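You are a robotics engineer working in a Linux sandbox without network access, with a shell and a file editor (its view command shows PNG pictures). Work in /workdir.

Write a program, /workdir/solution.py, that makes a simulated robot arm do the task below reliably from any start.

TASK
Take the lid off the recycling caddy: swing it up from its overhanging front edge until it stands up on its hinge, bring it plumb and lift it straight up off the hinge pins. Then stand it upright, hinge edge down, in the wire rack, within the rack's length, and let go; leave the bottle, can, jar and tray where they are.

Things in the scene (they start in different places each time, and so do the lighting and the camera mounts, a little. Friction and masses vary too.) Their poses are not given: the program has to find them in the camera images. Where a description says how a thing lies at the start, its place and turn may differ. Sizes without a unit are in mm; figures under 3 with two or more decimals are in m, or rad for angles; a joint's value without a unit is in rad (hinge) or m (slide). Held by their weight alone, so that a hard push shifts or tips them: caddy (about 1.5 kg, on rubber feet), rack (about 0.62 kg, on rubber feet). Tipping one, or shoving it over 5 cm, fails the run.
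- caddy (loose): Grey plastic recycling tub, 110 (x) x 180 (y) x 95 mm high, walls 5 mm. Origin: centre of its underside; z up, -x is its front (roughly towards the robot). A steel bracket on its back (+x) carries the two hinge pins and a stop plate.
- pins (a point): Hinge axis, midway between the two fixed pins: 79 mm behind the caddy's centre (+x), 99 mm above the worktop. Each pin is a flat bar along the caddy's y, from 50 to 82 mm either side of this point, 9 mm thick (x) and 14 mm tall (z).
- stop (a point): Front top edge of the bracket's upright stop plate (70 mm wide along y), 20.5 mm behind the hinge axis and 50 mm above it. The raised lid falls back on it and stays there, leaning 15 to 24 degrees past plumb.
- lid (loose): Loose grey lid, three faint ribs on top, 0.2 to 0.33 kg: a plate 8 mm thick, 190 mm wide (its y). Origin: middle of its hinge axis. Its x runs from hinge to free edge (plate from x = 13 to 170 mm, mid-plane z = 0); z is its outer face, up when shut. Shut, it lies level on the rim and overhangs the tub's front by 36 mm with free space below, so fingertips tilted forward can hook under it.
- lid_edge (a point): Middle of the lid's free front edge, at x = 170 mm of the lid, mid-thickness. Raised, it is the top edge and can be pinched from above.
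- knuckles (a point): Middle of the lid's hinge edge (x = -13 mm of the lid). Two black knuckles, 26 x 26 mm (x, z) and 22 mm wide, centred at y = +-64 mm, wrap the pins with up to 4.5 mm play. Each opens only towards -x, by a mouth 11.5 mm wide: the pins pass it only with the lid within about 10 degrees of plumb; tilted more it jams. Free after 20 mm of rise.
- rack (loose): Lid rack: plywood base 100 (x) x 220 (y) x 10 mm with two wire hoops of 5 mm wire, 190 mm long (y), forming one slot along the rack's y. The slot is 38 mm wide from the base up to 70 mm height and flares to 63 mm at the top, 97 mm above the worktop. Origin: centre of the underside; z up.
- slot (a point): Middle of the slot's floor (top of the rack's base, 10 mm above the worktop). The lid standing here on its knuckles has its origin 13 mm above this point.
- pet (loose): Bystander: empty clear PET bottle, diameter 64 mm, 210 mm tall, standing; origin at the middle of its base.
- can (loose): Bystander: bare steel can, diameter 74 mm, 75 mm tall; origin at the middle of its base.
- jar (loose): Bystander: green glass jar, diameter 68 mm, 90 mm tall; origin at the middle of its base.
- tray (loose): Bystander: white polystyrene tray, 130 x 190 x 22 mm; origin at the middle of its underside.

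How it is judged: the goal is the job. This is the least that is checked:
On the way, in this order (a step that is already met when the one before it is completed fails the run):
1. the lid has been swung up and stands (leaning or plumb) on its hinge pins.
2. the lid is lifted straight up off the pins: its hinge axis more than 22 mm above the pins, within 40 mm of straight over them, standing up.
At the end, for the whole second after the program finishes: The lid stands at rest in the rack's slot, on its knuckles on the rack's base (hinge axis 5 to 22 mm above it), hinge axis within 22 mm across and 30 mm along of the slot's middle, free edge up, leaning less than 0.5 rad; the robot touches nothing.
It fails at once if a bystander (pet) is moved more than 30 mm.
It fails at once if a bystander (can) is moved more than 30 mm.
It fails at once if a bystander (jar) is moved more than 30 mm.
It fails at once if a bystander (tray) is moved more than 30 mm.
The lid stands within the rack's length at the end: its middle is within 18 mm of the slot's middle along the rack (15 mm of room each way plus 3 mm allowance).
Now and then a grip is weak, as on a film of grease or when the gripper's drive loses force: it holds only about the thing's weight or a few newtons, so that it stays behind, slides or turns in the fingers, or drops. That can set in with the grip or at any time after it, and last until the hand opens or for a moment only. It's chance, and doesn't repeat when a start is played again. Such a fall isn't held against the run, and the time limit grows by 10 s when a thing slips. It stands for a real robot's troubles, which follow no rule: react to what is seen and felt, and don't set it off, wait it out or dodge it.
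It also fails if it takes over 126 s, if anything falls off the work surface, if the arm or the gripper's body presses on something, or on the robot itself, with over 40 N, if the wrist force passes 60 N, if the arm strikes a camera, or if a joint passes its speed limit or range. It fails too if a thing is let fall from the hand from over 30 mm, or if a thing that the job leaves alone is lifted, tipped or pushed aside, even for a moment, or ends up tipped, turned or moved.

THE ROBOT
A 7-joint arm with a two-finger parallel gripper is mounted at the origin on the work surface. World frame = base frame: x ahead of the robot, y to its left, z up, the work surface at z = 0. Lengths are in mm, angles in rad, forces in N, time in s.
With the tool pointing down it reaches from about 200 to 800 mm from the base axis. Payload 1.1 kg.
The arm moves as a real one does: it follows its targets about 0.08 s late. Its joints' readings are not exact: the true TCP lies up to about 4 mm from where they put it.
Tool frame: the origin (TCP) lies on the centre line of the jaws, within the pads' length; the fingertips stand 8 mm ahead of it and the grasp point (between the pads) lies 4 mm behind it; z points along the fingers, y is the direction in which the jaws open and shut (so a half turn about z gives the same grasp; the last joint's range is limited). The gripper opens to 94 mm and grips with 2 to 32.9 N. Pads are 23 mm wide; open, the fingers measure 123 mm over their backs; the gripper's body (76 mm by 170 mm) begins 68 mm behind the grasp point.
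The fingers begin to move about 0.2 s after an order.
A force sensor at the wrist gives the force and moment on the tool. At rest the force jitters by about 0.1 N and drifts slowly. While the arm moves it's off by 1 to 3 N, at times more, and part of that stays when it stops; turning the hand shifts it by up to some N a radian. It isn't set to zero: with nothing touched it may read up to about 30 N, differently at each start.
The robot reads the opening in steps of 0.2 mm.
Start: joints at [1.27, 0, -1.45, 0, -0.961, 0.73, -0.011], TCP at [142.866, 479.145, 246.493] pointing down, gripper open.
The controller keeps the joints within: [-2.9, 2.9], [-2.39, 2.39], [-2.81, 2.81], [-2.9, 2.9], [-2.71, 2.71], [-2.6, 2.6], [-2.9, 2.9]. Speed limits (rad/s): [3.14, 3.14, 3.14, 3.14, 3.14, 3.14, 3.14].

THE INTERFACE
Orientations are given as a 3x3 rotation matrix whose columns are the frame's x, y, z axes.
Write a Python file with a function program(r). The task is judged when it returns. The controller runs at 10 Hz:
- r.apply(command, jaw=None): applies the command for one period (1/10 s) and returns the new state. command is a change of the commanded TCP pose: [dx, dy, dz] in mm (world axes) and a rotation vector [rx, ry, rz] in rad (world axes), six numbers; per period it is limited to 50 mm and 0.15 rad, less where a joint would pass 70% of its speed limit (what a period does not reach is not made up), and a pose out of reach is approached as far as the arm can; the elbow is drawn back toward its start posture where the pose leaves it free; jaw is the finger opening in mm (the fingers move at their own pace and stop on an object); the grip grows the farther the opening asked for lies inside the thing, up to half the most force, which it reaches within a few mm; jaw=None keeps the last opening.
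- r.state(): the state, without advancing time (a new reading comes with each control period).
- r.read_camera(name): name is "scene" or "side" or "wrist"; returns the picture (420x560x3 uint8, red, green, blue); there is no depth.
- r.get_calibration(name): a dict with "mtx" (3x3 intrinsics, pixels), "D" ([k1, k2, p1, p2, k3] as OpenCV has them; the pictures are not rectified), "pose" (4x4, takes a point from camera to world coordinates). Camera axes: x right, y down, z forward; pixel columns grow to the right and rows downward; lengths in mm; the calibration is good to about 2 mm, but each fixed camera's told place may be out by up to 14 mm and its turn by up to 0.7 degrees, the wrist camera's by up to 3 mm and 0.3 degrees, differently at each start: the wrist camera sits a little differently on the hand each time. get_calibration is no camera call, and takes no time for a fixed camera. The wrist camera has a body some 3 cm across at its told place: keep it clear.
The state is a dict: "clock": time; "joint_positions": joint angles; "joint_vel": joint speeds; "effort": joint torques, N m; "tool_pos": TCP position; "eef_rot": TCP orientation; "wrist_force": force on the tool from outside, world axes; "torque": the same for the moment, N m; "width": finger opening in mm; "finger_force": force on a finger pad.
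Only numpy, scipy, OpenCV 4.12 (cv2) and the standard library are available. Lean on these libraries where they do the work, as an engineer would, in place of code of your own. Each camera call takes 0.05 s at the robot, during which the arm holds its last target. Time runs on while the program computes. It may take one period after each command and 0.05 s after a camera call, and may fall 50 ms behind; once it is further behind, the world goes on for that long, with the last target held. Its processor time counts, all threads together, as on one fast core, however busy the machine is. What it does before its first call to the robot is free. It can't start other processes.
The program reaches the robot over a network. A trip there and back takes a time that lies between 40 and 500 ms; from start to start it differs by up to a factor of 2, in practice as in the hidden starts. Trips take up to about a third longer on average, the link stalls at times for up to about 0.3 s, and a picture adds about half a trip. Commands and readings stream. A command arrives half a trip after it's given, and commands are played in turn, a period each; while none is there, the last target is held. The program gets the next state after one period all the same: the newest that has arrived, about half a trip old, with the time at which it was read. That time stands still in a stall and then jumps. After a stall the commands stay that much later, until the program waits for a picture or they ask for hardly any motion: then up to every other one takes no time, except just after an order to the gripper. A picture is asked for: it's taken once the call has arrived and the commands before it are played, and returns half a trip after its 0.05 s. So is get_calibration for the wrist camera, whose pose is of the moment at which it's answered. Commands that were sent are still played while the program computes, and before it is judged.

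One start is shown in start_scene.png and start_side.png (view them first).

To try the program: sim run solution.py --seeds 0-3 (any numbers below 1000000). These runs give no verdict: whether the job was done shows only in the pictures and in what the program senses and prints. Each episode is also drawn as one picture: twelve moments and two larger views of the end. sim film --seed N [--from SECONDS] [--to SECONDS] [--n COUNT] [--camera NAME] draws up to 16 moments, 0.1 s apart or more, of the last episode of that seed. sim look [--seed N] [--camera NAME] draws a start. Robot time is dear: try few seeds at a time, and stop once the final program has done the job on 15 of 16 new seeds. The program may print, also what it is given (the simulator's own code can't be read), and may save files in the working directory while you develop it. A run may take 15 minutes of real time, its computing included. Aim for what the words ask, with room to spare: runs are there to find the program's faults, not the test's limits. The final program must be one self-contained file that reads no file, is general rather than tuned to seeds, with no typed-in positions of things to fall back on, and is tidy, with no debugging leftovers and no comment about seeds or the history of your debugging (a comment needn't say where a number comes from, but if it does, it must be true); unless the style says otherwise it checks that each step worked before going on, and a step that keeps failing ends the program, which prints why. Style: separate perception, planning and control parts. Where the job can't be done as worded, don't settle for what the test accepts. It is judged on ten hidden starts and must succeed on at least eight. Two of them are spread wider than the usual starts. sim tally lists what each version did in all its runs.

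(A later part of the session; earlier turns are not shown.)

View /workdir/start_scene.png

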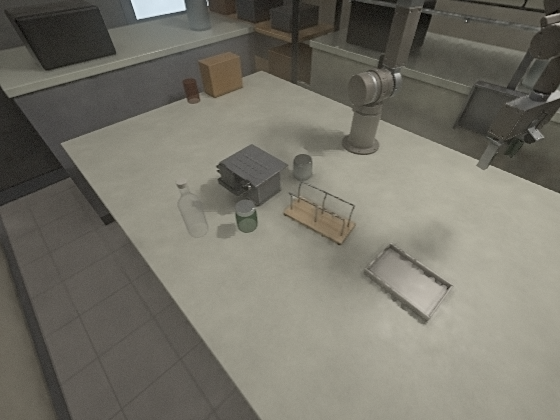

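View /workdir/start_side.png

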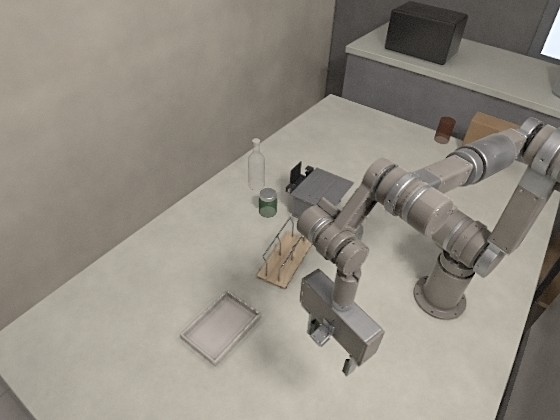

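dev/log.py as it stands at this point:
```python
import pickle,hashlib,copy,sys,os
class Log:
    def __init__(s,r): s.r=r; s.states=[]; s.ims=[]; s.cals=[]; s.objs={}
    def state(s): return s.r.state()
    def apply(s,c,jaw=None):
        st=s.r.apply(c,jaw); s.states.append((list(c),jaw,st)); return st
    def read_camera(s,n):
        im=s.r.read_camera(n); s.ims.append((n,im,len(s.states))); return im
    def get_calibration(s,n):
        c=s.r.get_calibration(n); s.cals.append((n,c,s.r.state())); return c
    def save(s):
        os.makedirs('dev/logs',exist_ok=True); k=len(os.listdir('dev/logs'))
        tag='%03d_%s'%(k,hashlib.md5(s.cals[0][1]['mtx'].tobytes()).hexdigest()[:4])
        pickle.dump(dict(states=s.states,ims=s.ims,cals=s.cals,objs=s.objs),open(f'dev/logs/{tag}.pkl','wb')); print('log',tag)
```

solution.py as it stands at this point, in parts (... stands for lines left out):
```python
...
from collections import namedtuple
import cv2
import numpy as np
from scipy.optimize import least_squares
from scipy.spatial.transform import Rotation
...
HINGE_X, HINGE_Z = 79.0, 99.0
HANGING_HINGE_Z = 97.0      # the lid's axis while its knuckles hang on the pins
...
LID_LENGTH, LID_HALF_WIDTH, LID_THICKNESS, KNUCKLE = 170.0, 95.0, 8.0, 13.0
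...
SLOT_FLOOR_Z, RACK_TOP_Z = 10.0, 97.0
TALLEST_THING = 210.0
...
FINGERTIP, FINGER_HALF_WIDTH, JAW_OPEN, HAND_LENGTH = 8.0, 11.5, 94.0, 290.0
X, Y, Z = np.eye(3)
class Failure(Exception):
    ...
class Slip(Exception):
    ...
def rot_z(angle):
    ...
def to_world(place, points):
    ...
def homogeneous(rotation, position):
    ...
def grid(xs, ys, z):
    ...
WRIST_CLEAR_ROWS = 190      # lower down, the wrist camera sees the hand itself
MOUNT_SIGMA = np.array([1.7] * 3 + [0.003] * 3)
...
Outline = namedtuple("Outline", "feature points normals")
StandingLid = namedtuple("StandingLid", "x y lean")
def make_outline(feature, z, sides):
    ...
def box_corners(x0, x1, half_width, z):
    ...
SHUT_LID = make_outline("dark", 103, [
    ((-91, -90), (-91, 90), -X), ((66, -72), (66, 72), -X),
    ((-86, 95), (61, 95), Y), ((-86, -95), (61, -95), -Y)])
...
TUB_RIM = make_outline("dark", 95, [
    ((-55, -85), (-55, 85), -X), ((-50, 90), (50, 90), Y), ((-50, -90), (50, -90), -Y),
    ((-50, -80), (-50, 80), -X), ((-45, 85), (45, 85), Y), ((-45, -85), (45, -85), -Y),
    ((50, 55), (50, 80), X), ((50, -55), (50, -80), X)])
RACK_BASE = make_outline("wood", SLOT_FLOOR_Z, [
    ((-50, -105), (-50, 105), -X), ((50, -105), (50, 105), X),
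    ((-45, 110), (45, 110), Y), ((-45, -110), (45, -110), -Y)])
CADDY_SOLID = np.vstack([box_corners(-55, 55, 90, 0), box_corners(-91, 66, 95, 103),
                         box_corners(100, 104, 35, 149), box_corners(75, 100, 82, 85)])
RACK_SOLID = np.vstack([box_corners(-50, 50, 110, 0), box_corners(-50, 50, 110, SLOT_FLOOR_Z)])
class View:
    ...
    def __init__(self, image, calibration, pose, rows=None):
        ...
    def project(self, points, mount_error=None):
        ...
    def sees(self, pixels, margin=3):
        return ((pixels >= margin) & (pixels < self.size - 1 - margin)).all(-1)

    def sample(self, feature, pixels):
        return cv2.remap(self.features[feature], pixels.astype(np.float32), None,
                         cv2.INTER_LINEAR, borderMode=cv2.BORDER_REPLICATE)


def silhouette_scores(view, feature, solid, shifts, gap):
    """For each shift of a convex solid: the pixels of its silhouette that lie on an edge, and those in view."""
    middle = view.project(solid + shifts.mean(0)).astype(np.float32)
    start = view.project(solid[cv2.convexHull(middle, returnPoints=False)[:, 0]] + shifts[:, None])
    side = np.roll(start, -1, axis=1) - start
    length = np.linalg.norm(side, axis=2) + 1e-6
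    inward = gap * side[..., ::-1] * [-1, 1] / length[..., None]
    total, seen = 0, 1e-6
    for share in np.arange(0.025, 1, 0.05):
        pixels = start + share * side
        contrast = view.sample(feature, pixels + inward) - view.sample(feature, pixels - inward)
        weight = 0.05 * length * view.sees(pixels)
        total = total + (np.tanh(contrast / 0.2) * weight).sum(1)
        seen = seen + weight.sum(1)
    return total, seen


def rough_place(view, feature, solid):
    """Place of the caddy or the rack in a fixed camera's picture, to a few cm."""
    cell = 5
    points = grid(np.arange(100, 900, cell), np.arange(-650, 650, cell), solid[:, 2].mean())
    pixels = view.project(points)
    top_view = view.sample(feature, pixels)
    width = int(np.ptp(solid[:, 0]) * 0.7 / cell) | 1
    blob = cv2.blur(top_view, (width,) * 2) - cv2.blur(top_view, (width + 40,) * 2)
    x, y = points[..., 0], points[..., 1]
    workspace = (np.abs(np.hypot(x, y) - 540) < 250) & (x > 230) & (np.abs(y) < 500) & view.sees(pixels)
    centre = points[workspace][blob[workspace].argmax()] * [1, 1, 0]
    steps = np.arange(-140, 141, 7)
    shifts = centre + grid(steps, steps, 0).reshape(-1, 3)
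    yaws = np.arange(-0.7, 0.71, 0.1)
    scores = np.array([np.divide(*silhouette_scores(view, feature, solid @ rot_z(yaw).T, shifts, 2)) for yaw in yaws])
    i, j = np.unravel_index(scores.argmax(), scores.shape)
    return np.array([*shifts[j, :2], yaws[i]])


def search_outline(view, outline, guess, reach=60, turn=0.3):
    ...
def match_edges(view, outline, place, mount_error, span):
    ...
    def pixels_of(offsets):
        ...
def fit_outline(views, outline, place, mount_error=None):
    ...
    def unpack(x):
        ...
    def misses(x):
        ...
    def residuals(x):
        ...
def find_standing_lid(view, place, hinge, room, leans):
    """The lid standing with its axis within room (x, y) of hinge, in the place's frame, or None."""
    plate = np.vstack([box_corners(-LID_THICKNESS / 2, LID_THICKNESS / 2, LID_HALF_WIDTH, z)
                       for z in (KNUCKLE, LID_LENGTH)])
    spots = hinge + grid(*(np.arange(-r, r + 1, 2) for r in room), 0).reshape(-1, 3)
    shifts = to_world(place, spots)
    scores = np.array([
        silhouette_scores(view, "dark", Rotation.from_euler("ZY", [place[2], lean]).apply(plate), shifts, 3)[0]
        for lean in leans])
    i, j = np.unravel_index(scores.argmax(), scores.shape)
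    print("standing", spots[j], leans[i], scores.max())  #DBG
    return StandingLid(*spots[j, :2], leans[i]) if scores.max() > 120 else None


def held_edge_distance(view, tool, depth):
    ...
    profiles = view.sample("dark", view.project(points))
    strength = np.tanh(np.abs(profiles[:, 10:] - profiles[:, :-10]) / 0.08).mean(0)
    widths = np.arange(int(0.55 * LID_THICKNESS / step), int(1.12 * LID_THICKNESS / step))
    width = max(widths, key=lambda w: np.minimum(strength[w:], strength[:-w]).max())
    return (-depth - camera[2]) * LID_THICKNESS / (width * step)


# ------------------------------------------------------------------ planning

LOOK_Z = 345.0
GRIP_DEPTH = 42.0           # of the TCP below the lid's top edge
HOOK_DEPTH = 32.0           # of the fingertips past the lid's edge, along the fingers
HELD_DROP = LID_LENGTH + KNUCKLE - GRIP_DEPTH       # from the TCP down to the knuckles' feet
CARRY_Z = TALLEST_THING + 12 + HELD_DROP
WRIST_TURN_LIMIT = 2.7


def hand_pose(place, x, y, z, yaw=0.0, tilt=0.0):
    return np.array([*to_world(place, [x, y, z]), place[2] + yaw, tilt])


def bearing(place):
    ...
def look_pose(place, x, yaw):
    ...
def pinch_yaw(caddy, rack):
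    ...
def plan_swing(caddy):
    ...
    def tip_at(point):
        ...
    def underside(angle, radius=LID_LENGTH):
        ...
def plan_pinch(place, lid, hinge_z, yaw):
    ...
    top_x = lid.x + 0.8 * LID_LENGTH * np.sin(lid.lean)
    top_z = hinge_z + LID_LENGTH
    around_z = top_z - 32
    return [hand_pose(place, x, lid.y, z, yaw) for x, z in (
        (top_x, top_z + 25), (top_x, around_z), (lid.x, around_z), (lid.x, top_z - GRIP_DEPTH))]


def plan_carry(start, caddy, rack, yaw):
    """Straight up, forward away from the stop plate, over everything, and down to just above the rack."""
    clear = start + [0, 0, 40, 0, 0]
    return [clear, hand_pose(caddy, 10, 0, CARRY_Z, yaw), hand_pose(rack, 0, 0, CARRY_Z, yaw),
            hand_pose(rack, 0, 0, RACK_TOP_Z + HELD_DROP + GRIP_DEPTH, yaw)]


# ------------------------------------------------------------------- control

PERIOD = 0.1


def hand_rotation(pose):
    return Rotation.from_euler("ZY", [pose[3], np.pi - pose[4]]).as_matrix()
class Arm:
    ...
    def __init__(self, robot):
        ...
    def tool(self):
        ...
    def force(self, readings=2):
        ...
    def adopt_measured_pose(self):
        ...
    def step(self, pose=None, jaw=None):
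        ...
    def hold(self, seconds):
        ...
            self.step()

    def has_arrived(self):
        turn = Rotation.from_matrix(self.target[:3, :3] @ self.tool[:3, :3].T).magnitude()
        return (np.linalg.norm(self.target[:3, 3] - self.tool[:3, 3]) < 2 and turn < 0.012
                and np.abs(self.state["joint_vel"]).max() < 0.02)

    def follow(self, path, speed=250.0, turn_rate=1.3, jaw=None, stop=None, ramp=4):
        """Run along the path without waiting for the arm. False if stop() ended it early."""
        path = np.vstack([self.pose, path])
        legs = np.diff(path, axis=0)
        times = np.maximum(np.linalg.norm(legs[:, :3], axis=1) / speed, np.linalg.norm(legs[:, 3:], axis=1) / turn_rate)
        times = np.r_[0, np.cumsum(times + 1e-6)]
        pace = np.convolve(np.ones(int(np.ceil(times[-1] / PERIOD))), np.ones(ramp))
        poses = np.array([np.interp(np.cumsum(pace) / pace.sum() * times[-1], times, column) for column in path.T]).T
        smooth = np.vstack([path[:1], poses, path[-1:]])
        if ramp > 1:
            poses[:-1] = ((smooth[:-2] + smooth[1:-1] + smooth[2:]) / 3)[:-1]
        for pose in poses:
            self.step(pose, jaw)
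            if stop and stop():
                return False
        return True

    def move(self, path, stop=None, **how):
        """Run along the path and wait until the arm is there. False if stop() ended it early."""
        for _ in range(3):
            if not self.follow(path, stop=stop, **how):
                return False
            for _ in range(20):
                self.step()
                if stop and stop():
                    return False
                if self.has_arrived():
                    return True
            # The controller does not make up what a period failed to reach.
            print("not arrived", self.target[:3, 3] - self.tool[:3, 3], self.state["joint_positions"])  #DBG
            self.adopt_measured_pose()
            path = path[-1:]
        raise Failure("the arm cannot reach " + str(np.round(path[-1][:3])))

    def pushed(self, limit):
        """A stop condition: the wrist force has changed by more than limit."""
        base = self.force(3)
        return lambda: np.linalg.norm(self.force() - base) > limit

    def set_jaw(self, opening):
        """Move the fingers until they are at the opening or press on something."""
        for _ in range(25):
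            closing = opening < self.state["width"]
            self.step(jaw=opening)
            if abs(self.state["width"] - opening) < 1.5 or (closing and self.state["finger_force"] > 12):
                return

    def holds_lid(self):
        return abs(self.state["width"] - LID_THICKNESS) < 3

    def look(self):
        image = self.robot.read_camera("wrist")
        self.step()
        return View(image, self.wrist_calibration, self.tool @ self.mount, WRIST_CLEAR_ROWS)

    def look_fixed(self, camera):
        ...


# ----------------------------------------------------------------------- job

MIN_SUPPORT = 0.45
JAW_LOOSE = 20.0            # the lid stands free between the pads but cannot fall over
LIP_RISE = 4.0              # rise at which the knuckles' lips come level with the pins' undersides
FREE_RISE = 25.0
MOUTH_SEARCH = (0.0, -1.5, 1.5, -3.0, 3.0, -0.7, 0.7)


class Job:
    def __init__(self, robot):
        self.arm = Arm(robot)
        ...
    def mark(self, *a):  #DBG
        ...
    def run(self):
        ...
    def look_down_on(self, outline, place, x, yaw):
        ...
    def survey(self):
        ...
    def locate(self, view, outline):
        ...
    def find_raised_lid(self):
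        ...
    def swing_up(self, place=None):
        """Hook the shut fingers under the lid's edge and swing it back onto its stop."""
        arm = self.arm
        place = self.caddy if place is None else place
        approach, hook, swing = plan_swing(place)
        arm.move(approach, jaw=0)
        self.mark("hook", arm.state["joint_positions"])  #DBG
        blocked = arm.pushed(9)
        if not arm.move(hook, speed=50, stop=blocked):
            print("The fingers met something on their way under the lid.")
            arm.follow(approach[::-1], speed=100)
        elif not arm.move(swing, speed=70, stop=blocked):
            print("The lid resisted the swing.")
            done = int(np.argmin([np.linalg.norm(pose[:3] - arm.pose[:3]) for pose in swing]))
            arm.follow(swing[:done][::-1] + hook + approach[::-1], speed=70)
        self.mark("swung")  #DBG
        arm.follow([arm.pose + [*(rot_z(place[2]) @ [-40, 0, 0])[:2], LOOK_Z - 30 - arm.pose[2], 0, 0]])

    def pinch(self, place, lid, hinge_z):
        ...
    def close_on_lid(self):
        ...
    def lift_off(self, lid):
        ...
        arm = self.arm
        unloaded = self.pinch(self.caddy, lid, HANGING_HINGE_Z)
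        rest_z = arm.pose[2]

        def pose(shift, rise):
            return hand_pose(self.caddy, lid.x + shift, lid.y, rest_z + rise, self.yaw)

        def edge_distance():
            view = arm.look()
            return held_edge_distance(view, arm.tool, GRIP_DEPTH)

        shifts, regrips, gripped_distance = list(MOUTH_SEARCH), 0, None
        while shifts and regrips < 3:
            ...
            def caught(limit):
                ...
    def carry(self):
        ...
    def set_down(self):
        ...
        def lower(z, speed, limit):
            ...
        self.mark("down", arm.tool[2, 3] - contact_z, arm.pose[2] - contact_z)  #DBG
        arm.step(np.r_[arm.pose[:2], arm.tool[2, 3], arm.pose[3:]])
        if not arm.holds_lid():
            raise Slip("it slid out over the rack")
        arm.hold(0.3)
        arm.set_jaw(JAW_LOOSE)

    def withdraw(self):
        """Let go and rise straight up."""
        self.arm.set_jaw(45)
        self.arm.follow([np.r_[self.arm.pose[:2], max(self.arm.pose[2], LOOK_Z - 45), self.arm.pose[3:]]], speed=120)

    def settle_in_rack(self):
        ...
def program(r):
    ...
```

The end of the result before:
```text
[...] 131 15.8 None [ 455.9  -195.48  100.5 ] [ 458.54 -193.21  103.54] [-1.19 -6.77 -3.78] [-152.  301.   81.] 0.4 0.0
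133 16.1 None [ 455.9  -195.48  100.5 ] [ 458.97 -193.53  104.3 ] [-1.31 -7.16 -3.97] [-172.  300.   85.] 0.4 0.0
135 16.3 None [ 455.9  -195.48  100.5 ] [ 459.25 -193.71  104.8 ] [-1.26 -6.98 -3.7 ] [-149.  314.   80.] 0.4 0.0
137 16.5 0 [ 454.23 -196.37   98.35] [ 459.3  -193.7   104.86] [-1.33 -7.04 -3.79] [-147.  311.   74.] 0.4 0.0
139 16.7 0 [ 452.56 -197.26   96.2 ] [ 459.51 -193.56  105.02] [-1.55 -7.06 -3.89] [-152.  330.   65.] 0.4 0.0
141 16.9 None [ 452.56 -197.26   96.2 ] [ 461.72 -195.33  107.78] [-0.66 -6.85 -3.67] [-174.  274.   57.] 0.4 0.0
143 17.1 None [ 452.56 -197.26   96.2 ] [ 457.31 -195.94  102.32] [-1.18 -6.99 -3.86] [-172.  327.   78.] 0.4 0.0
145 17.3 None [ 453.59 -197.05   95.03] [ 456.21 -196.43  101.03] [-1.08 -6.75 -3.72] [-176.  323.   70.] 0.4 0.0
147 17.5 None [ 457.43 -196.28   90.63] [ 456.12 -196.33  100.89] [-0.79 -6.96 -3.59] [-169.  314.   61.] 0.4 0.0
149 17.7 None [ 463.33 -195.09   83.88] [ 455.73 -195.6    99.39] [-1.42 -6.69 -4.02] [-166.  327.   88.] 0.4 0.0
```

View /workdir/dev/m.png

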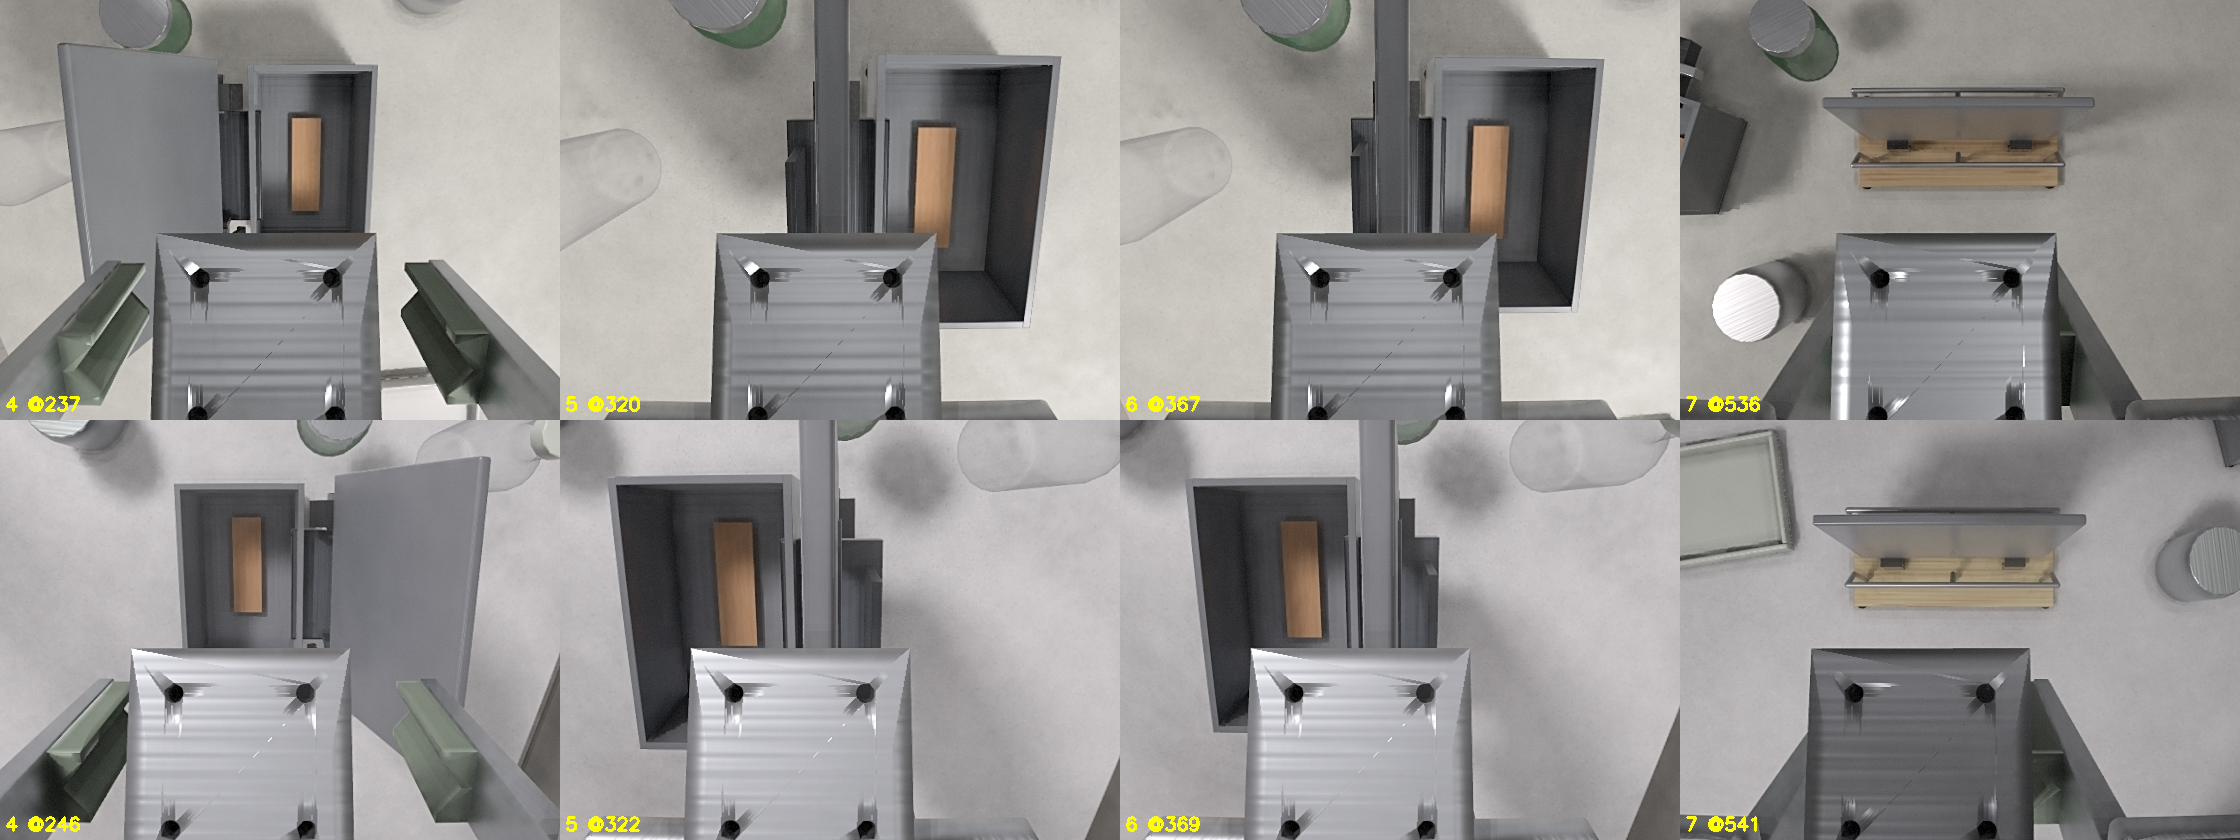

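```bash
cd /workdir; cat > dev/ld.py <<'E'
import sys,pickle,glob,time; sys.path.insert(0,'.')
from solution import *
np.set_printoptions(precision=3,suppress=True,linewidth=200)
class L:
    def __init__(s,k):
        s.D=D=pickle.load(open(glob.glob(f'dev/logs/{k:03d}*')[0],'rb'))
        _,s.cal,st=[c for c in D['cals'] if c[0]=='wrist'][0]; s.M=np.linalg.inv(homogeneous(st['eef_rot'],st['tool_pos']))@s.cal['pose']
    def st(s,i): return s.D['states'][s.D['ims'][i][2]][2]
    def T(s,i): st=s.st(i); return homogeneous(st['eef_rot'],st['tool_pos'])
    def V(s,i): return View(s.D['ims'][i][1],s.cal,s.T(i)@s.M,190)
    def held(s): return [i for i,x in enumerate(s.D['ims']) if x[0]=='wrist' and x[2]<len(s.D['states']) and abs(s.st(i)['width']-8)<2]
E
python3 - <<'E'
import sys; sys.path.insert(0,'dev')
from ld import *
o=[]
for k in (0,2,3):
    l=L(k); print(l.M[:3,3])
    for i in l.held(): o.append(cv2.resize(l.D['ims'][i][1][:200,230:310,::-1],None,fx=4,fy=4,interpolation=cv2.INTER_CUBIC))
cv2.imwrite('dev/m.png',np.hstack(o))
E
```

View /workdir/dev/m.png

```text
[ -71.182   -3.349 -144.937]
[ -71.181   -3.351 -144.936]
[ -71.183   -3.349 -144.942]
```

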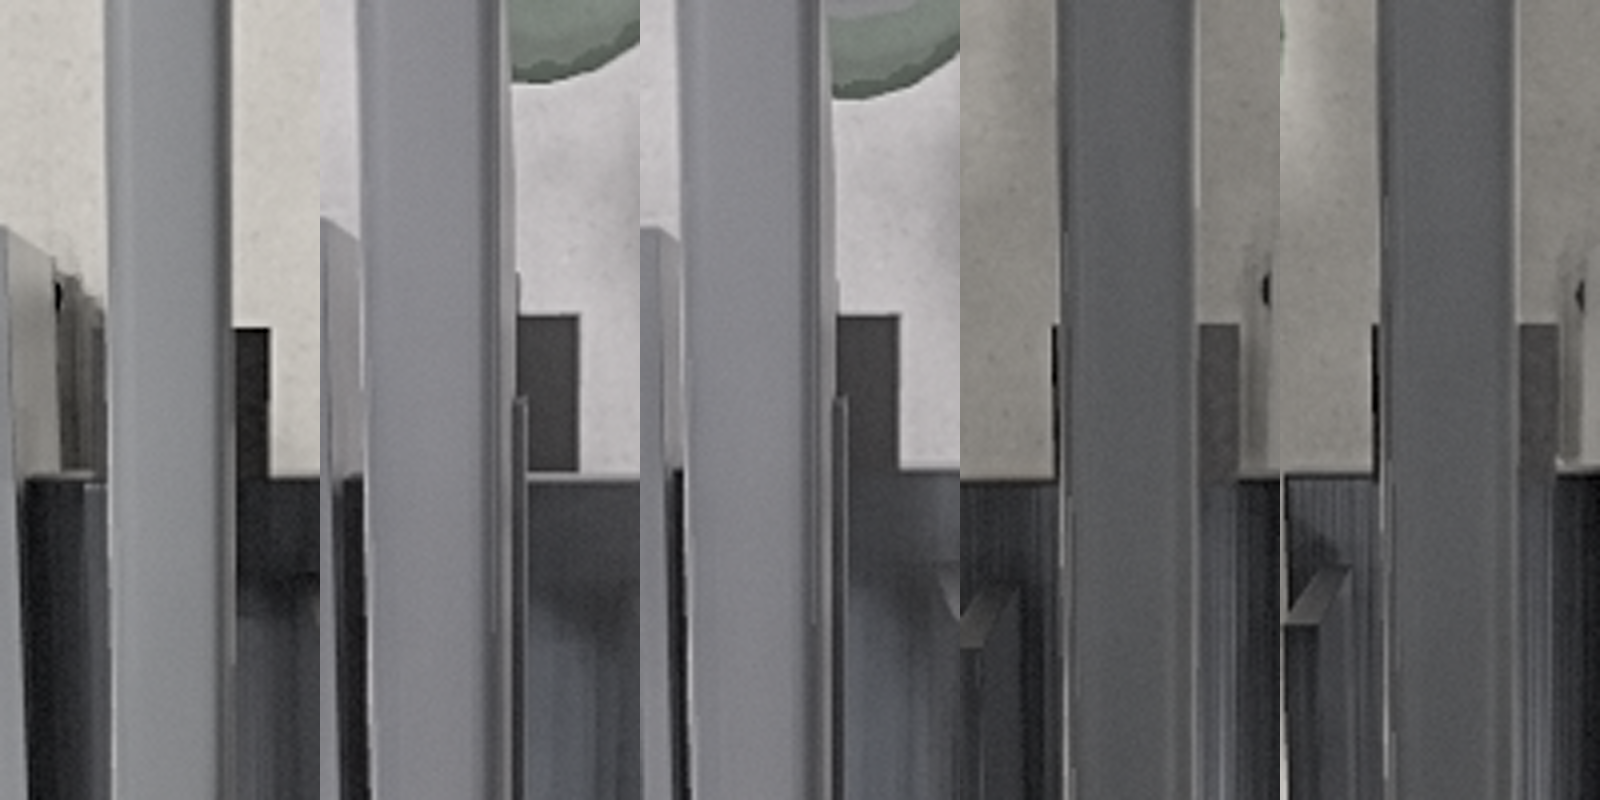

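```bash
cd /workdir; python3 - <<'E'
s=open('solution.py').read()
def rep(a,b,new):
    global s
    i=s.index(a); j=s.index(b,i); s=s[:i]+new+s[j:]
rep("def silhouette_scores","def rough_place",'''def silhouette(view, solid, shifts):
    """The sides of a convex solid's silhouette, as start and end corners."""
    pixels = view.project(solid + shifts.mean(0)).astype(np.float32)
    corners = solid[cv2.convexHull(pixels, returnPoints=False)[:, 0]]
    return np.stack([corners, np.roll(corners, -1, axis=0)], axis=1)


def edge_scores(view, feature, sides, shifts, gap):
    """For each shift of a silhouette's sides: how many of their pixels lie on an edge, and how many are in view."""
    start, end = (view.project(sides[:, k] + shifts[:, None]) for k in (0, 1))
    length = np.linalg.norm(end - start, axis=2) + 1e-6
    inward = gap * (end - start)[..., ::-1] * [-1, 1] / length[..., None]
    total, seen = 0, 1e-6
    for share in np.arange(0.025, 1, 0.05):
        pixels = start + share * (end - start)
        contrast = view.sample(feature, pixels + inward) - view.sample(feature, pixels - inward)
        weight = 0.05 * length * view.sees(pixels)
        total = total + (np.tanh(contrast / 0.2) * weight).sum(1)
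        seen = seen + weight.sum(1)
    return total, seen


''')
rep("    scores = np.array([np.divide","    i, j","""    silhouettes = [silhouette(view, solid @ rot_z(yaw).T, shifts) for yaw in yaws]
    scores = np.array([np.divide(*edge_scores(view, feature, sides, shifts, 2)) for sides in silhouettes])
""")
rep("    scores = np.array([\n        silhouette_scores","# ------------------------------------------------------------------ planning",'''    scores = []
    for lean in leans:
        sides = silhouette(view, Rotation.from_euler("ZY", [place[2], lean]).apply(plate), shifts)
        # The long side nearest the camera lies against the bracket or the rack, so it is left out.
        distance = np.linalg.norm((sides.mean(1) + shifts.mean(0) - view.pose[:3, 3])[:, :2], axis=1)
        distance[np.linalg.norm(sides[:, 1] - sides[:, 0], axis=1) < 1.9 * LID_HALF_WIDTH] = np.inf
        scores.append(edge_scores(view, "dark", np.delete(sides, distance.argmin(), axis=0), shifts, 3)[0])
    i, j = np.unravel_index(np.argmax(scores), np.shape(scores))
    print("standing", spots[j], leans[i], scores[i][j])  #DBG
    return StandingLid(*spots[j, :2], leans[i]) if scores[i][j] > 100 else None


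def lid_slide(before, after, mount, depth):
    """How far the held lid has slid out between two wrist pictures: its top edge looks thinner the further it is.

    depth is how far behind the TCP that edge was gripped.
    """
    def profile(view, slide):
        tool = view.pose @ np.linalg.inv(mount)
        points = grid(mount[0, 3] + np.arange(-15, 0), np.arange(-9, 9, 0.1), slide - depth)
        pixels = view.project(points @ tool[:3, :3].T + tool[:3, 3])
        slopes = np.gradient(np.median(view.sample("dark", pixels), axis=0))
        return np.tanh(slopes / 0.02).astype(np.float32)[None]

    reference, slides = profile(before, 0)[:, 4:-4], np.arange(-3, 40)
    fits = [cv2.matchTemplate(profile(after, slide), reference, cv2.TM_CCOEFF_NORMED).max() for slide in slides]
    return slides[np.argmax(fits)]


''')
rep("def plan_carry","# ------------------------------------------------------------------- control",'''def plan_carry(start, caddy, rack, yaw):
    """Straight up, forward away from the stop plate, over everything, and down between the rack's hoops."""
    return [start + [0, 0, 55, 0, 0], hand_pose(caddy, 20, 0, CARRY_Z, yaw),
            hand_pose(rack, 0, 0, CARRY_Z, yaw), hand_pose(rack, 0, 0, RACK_TOP_Z + HELD_DROP + GRIP_DEPTH, yaw),
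            hand_pose(rack, 0, 0, SEARCH_Z, yaw)]


''')
s=s.replace("WRIST_TURN_LIMIT = 2.7","STANDING_Z = SLOT_FLOOR_Z + HELD_DROP               # of the TCP, with the lid on the rack's base\nSEARCH_Z = STANDING_Z + GRIP_DEPTH + FINGERTIP      # above this not even a lid that has slid can touch it\nWRIST_TURN_LIMIT = 2.7")
rep("    def follow(","    def move(",'''    def follow(self, path, speed=250.0, turn_rate=1.3, jaw=None, stop=None, ramp=4):
        """Run along the path without waiting for the arm. False if stop() ended it early.

        speed is one number or one per leg; changes of speed are spread over ramp periods.
        """
        path = np.vstack([self.pose, path])
        legs = np.diff(path, axis=0)
        times = np.maximum(np.linalg.norm(legs[:, :3], axis=1) / speed, np.linalg.norm(legs[:, 3:], axis=1) / turn_rate)
        times = np.r_[0, np.cumsum(times + 1e-6)]
        for now in np.arange(PERIOD, times[-1] + ramp * PERIOD, PERIOD):
            moments = now - PERIOD * np.arange(ramp)
            self.step([np.interp(moments, times, column).mean() for column in path.T], jaw)
            if stop and stop():
                return False
        return True

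''')
rep("    def move(","    def pushed",'''    def move(self, path, stop=None, **how):
        """Run along the path and wait until the arm is there. False if stop() ended it early."""
        for _ in range(3):
            if not self.follow(path, stop=stop, **how):
                return False
            for _ in range(20):
                self.step()
                if stop and stop():
                    return False
                if self.has_arrived():
                    return True
            # The controller does not make up what a period failed to reach.
            print("not arrived", self.target[:3, 3] - self.tool[:3, 3], self.state["joint_positions"])  #DBG
            self.adopt_measured_pose()
            path, how = path[-1:], {"speed": 50}
        raise Failure("the arm cannot reach " + str(np.round(path[-1][:3])))

''')
s=s.replace('self.state["finger_force"] > 12):','self.state["finger_force"] > 2):')
s=s.replace('''    def look(self):''','''    def grips_firmly(self):
        return self.holds_lid() and self.state["finger_force"] > 12

    def look(self):''')
s=s.replace("arm.move(approach, jaw=0)","arm.move(approach, speed=[200, 90], turn_rate=1.1, jaw=0)")
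s=s.replace("FREE_RISE = 25.0","CHECK_RISE = 14.0           # the pins are well inside the mouths, and still guide the lid")
rep("        def edge_distance():","    def withdraw",'''        shifts, regrips, gripped = list(MOUTH_SEARCH), 0, None
        arm.move([pose(0, LIP_RISE / 2)], speed=8, ramp=1)
        while shifts and regrips < 3:
            if gripped is None:
                gripped = arm.look()
                trim = self.hinge_offset()
            shift = shifts[0] - trim
            arm.move([pose(shift, LIP_RISE / 2)], speed=8, ramp=1)
            hanging = min(arm.force(3)[2], unloaded - 2.3)
            self.mark("hang", unloaded - arm.force(3)[2], trim, shift + self.hinge_offset())  #DBG

            def caught(limit):
                return lambda: arm.force()[2] < hanging - limit

            if not (arm.follow([pose(shift, LIP_RISE + 2.5)], speed=2.5, ramp=1, stop=caught(1.7))
                    and arm.move([pose(shift, CHECK_RISE)], speed=8, ramp=2, stop=caught(2.5))):
                self.mark("caught", arm.pose[2] - rest_z)  #DBG
                arm.move([pose(shift, LIP_RISE / 2)], speed=25, ramp=1)
                shifts.pop(0)
                continue
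            slide = lid_slide(gripped, arm.look(), arm.mount, GRIP_DEPTH)
            self.mark("free", slide, unloaded - arm.force(3)[2], arm.state["finger_force"], shift + self.hinge_offset())  #DBG
            if slide < 6 and arm.grips_firmly():
                return
            print("The grip is weak; gripping again.")
            arm.move([pose(shift, np.clip(slide, LIP_RISE, CHECK_RISE))], speed=15)
            arm.set_jaw(JAW_LOOSE)
            arm.move([pose(shift, 0)], speed=40)
            unloaded, gripped, regrips = self.close_on_lid(), None, regrips + 1
            arm.move([pose(shift, LIP_RISE / 2)], speed=8, ramp=1)
        arm.move([pose(0, 0)], speed=10)
        raise Slip("the lid does not come off the pins")

    def hinge_offset(self):
        """How far behind its commanded place the joint readings put the held lid's hinge axis."""
        tool = self.arm.tool
        hinge = tool[:3, 3] + (LID_LENGTH - GRIP_DEPTH) * tool[:3, 2]
        return rot_z(self.caddy[2])[:, 0] @ (hinge - self.arm.pose[:3])

    def carry(self):
        arm = self.arm
        struck = arm.pushed(10)
        arrived = arm.move(plan_carry(arm.pose, self.caddy, self.rack, self.yaw), speed=[120, 250, 280, 220, 90],
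                           stop=lambda: struck() or not arm.holds_lid())
        self.mark("carried", arrived)  #DBG
        if not arm.holds_lid():
            raise Slip("it dropped on the way")
        if not arrived:
            arm.move([np.r_[arm.tool[:2, 3], min(arm.tool[2, 3] + 15, CARRY_Z), arm.pose[3:]]], speed=100)
            raise Failure("the lid met something on its way to the rack")

    def set_down(self):
        """Lower the lid until the rack's base bears it, and open the jaws."""
        arm = self.arm
        arm.hold(0.2)
        hanging = arm.force(3)[2]

        def lower(z, speed, limit):
            return arm.follow([hand_pose(self.rack, 0, 0, z, self.yaw)], speed=speed, ramp=2,
                              stop=lambda: arm.force()[2] > hanging + limit or not arm.holds_lid())

        if lower(STANDING_Z + 7, 15, 3) and lower(STANDING_Z - 10, 3.5, 1.7):
            raise Failure("the lid does not meet the rack's base")
        self.mark("down", arm.tool[2, 3] - STANDING_Z, arm.pose[2] - STANDING_Z)  #DBG
        arm.step(np.r_[arm.pose[:2], arm.tool[2, 3], arm.pose[3:]])
        if not arm.holds_lid():
            raise Slip("it slid out over the rack")
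        arm.set_jaw(JAW_LOOSE)

''')
open('solution.py','w').write(s)
E
cat > dev/probe.py <<'E'
import sys; sys.path[:0]=['dev','.']
import numpy as np
np.set_printoptions(precision=3,suppress=True,linewidth=170)
import solution as S
from log import Log
class J(S.Job):
    def carry(s):
        a=s.arm; p0=a.pose.copy(); ax=S.rot_z(s.caddy[2])[:,0]; f0=a.force(3)@ax; out=[]
        for g in (1,-1):
            for k in range(18):
                a.step(p0+np.r_[ax*g*k*.2,0,0])
                t=a.tool; out.append((round(ax@(t[:3,3]+128*t[:3,2]-[*s.caddy[:2],0])-79,1),round(a.force(1)@ax-f0,1)))
            for k in range(4):
                a.step(); t=a.tool; out.append((round(ax@(t[:3,3]+128*t[:3,2]-[*s.caddy[:2],0])-79,1),round(a.force(1)@ax-f0,1)))
            a.move([p0],speed=8,ramp=1); a.hold(.3)
        print(' '.join('%.1f:%.1f'%o for o in out))
        super().carry()
S.Job=J
def program(r):
    r=Log(r)
    try: S.program(r)
    finally: r.save()
E
python3 - <<'E'
import sys; sys.path.insert(0,'dev')
from ld import *
for k,cad,rack in ((3,[531.808,127.516,-0.215],[563.978,-212.571,0.097]),(2,[575.513,-171.434,0.198],[410.692,221.134,-0.038])):
    l=L(k); print(lid_slide(l.V(5),l.V(6),l.M,42))
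    # synthetic slide: zoom about the vanishing column
    v=l.V(6); u=v.project(l.T(6)[:3,3]+1e7*l.T(6)[:3,2]); z=103/115
    im=cv2.warpAffine(l.D['ims'][6][1],np.array([[z,0,u[0]*(1-z)],[0,z,u[1]*(1-z)]]),(560,420),borderMode=cv2.BORDER_REPLICATE)
    print(lid_slide(l.V(5),View(im,l.cal,v.pose,190),l.M,42))
    for i in (4,2): find_standing_lid(l.V(i),cad,[79,0,97],(4,6),np.arange(.15,.5,.015))
    for i in (7,1): find_standing_lid(l.V(i),rack,[0,0,23],(6,40),np.arange(-.39,.4,.015))
E
sim run dev/probe.py --seeds 2-5
```

```text
0
12
standing [77.  2. 97.] 0.35999999999999976 141.09387170344712
standing [79.  0. 97.] 0.2399999999999999 8.188421441163392
standing [-4.  0. 23.] 0.04500000000000037 272.6226212364966
standing [  2. -14.  23.] 0.16500000000000048 219.8002427979531
0
12
standing [75.  0. 97.] 0.35999999999999976 253.14621882965227
standing [81.  0. 97.] 0.47999999999999965 30.694068282975234
standing [-2.  4. 23.] 0.03000000000000036 282.53175892887697
standing [  4. -20.  23.] -0.1349999999999998 247.52703447517686
seed 2: ran (62.32 s, 0.28 s of it while the program computed)
  peaks (forces smoothed over 0.04 s; joint_speed as a share of its limit): {'wrist_N': 7.54, 'joint_speed': 0.61}
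  printed:
    5.6 44 search [ 538.  -131.    -0.2] [ 532.04  -160.402   -0.2  ]
    8.4 67 search [596.  222.   -0.2] [589.351 206.907  -0.17 ]
    12.6 104 survey [587.36  209.961  -0.183] [ 534.024 -159.448   -0.199] [-0.946 -0.143 -2.516  0.001 -0.001 -0.   ] 0.94 0.6935483870967742
    15.7 135 hook [ 0.846 -0.191 -2.125 -0.68  -0.748  0.212  1.359]
    22.0 198 swung
    26.0 234 rim [-1.65  -2.832 -0.07 ]
    standing [77. -2. 97.] 0.35999999999999976 292.94314126870876
    33.2 306 grip 7.839 16.445027589797974
    34.4 313 hang 2.1998118259514996 0.3239026027958166 0.19894283395809087
    38.1 345 free 0 2.023659182045119 16.440440118312836 -0.09051914224030208
    -0.2:0.2 -0.3:0.0 -0.4:0.0 -0.4:0.0 -0.4:0.1 -0.7:-0.2 -0.2:0.0 -0.0:0.1 0.1:0.1 0.0:-0.1 -0.2:-0.2 0.1:-0.1 0.7:-0.0 0.9:-0.3 1.0:-0.3 1.1:-0.4 1.2:-0.6 1.2:-0.9 1.3:-1.3 1.4:-1.6 1.6:-1.7 1.7:-2.0 1.1:-0.4 1.0:-0.5 1.0:-0.5 0.9:-0.3 0.8:-0.2 0.4:-0.3 0.1:0.0 0.1:-0.0 -0.1:0.1 -0.7:-0.1 -1.2:0.2 -1.5:0.3 -1.6:0.3 -1.7:0.8 -1.8:0.8 -1.9:0.9 -2.1:1.2 -2.2:1.4 -2.4:1.7 -2.7:1.9 -2.9:2.0 -3.0:2.1
    49.1 455 carried True
    54.9 513 down 0.7681290642616716 -1.9249981625004011
    standing [ 4. -4. 23.] -0.029999999999999694 332.81219742892347
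    The lid stands in the rack.
    log 004_7dd4
seed 3: ran (64.53 s, 0.15 s of it while the program computed)
  peaks (forces smoothed over 0.04 s; joint_speed as a share of its limit): {'wrist_N': 7.95, 'joint_speed': 0.71}
  printed:
    4.6 35 search [573.  217.   -0.1] [571.725 209.102  -0.16 ]
    7.5 59 search [ 561.  -132.     0.2] [ 551.612 -144.485    0.05 ]
    11.6 95 survey [ 550.995 -144.4      0.034] [571.751 208.738  -0.153] [-0.346  0.702  0.838 -0.001 -0.001 -0.   ] 0.8145161290322581 0.8225806451612904
    14.7 126 hook [-0.708 -0.592 -2.381  0.527 -0.819  0.101 -0.962]
    21.0 189 swung
    24.6 221 rim [ 3.468 -0.673  0.   ]
    standing [79.  0. 97.] 0.3449999999999998 268.17615299626067
    31.7 292 grip 7.839 16.447628438472748
    34.6 316 hang 3.2813013981624217 1.4339975537768312 -0.15527735553591393
    38.3 348 free 0 3.164249969540995 16.44944429397583 0.15009690717264212
    not arrived [-1.414 -0.71  -1.787] [-0.227  0.409 -1.031 -0.003 -0.793  0.902 -1.824]
    0.2:-0.1 0.2:-0.1 0.2:-0.0 0.2:-0.2 0.2:-0.1 -0.2:-0.2 0.4:-0.2 0.5:-0.3 0.6:-0.4 0.7:-0.5 0.8:-0.6 0.7:-0.5 0.7:-0.4 0.7:-0.8 1.0:-1.0 1.2:-1.6 1.5:-1.7 1.7:-1.7 2.0:-2.2 2.3:-2.1 2.6:-2.3 2.7:-2.4 -2.1:1.5 -2.3:1.6 -2.3:1.7 -2.3:1.7 -2.3:1.5 -2.3:1.6 -2.3:1.5 -2.3:1.6 -2.4:1.9 -2.7:1.9 -2.9:2.1 -3.1:2.1 -2.9:1.9 -3.2:2.2 -3.5:2.7 -3.6:2.9 -3.8:3.0 -3.9:3.1 -4.2:3.6 -4.4:3.9 -4.5:4.1 -4.7:4.3
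    52.1 486 carried True
    57.1 536 down 2.9068530209435437 0.8750012610291549
    standing [ 2. -2. 23.] -0.01499999999999968 328.2108816630872
    The lid stands in the rack.
    log 006_7dd4
seed 4: ran (63.77 s, 0.4 s of it while the program computed)
  peaks (forces smoothed over 0.04 s; joint_speed as a share of its limit): {'wrist_N': 7.71, 'joint_speed': 0.63}
  printed:
    6.5 51 search [ 593.  -276.    -0.1] [ 594.983 -276.259   -0.13 ]
    9.3 75 search [521.  120.   -0.2] [539.417 120.897  -0.17 ]
    13.7 114 survey [538.411 119.725  -0.182] [ 595.37  -276.098   -0.142] [-0.12   2.254 -5.61  -0.002 -0.    -0.   ] 0.9 0.5211267605633803
    16.8 145 hook [ 0.774 -0.54  -2.369 -0.623 -0.868  0.134  1.216]
    23.1 208 swung
    26.9 241 rim [-0.729 -0.571 -0.001]
    standing [83.  0. 97.] 0.31499999999999984 226.19779707682562
    33.9 311 grip 7.839 16.442501842975616
    35.1 318 hang 2.3878144537606207 -0.37208033958574366 -0.3590551728572677
    38.7 350 free 0 2.3392745949243485 16.443559527397156 0.6028428441277212
    0.6:0.0 0.6:0.1 0.6:0.1 0.6:0.1 0.6:0.2 0.5:0.1 0.6:-0.1 0.8:-0.4 0.9:-0.4 1.0:-0.8 1.1:-1.0 1.2:-1.2 1.3:-1.4 1.3:-1.3 1.2:-1.1 1.7:-1.4 2.1:-1.9 2.4:-2.1 2.7:-2.2 2.8:-2.6 3.0:-2.9 3.1:-3.1 1.8:-1.4 1.8:-1.3 1.7:-1.2 1.7:-1.1 1.5:-1.1 1.0:-0.4 0.8:-0.0 0.6:0.0 0.4:-0.0 -0.4:-0.1 -0.8:-0.0 -0.9:0.1 -1.2:0.1 -1.3:0.5 -1.3:0.3 -1.4:0.6 -1.6:1.1 -1.8:1.2 -1.9:1.3 -2.1:1.5 -2.3:1.7 -2.5:1.9
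    50.3 466 carried True
    56.3 526 down 0.20178421078969677 -2.624998018382769
    standing [-4. -2. 23.] 0.0750000000000004 255.16155819647582
    The lid stands in the rack.
    log 005_7dd4
seed 5: ran (68.31 s, 0.29 s of it while the program computed)
  peaks (forces smoothed over 0.04 s; joint_speed as a share of its limit): {'wrist_N': 8.13, 'joint_speed': 0.71}
  printed:
    4.9 33 search [524.  272.   -0.2] [526.755 275.523  -0.2  ]
    8.8 66 search [ 453. -298.   -0.] [ 446.291 -283.338   -0.09 ]
    13.1 102 survey [ 444.729 -285.114   -0.099] [525.77  278.16   -0.205] [-1.151  2.863 -2.902 -0.003 -0.001 -0.   ] 0.96 0.5
    not arrived [-2.058 -1.145 -2.398] [-1.239 -0.572 -2.365  0.632 -0.921  0.21  -1.334]
    18.9 161 hook [-1.266 -0.561 -2.367  0.653 -0.924  0.214 -1.387]
    25.7 229 swung
    29.6 261 rim [-0.593 -0.265  0.   ]
    standing [75.  4. 97.] 0.3899999999999998 311.86477177838736
    36.5 330 grip 7.839 16.440024375915527
    38.3 342 hang 2.1648111855235967 -0.24121396660800898 -0.16580981420369634
    42.2 375 free 4 2.007154436904588 16.45002454519272 -0.19346899198872997
    -0.2:0.2 -0.2:0.1 -0.2:0.1 -0.2:-0.0 -0.2:-0.0 -0.2:-0.0 -0.3:-0.1 0.0:0.0 0.4:-0.1 0.5:-0.3 0.5:-0.0 0.8:-0.1 0.7:-0.0 0.9:-0.2 0.8:-0.1 0.9:-0.2 1.3:-0.7 1.5:-1.1 1.7:-1.4 1.9:-1.4 2.2:-1.4 2.4:-1.9 1.6:-0.9 1.5:-0.8 1.5:-0.9 1.5:-0.7 1.2:-0.4 1.1:-0.1 0.8:0.1 0.6:-0.0 0.0:0.2 -0.4:0.0 -0.7:0.0 -1.0:0.3 -1.0:0.4 -1.1:0.2 -1.1:0.6 -1.4:0.9 -1.5:1.2 -1.7:1.3 -1.9:1.5 -2.1:1.6 -2.3:1.9 -2.6:2.0
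    55.0 503 carried True
    60.3 556 down 1.9977279832248769 -0.17499852279442507
    standing [-6. -4. 23.] 0.0750000000000004 258.21128405335713
    The lid stands in the rack.
    log 007_7dd4
seed 2 drawn, picture: /workdir/pics/film_9_2.png
seed 3 drawn, picture: /workdir/pics/film_9_3.png
seed 4 drawn, picture: /workdir/pics/film_9_4.png
seed 5 drawn, picture: /workdir/pics/film_9_5.png
4 run
```

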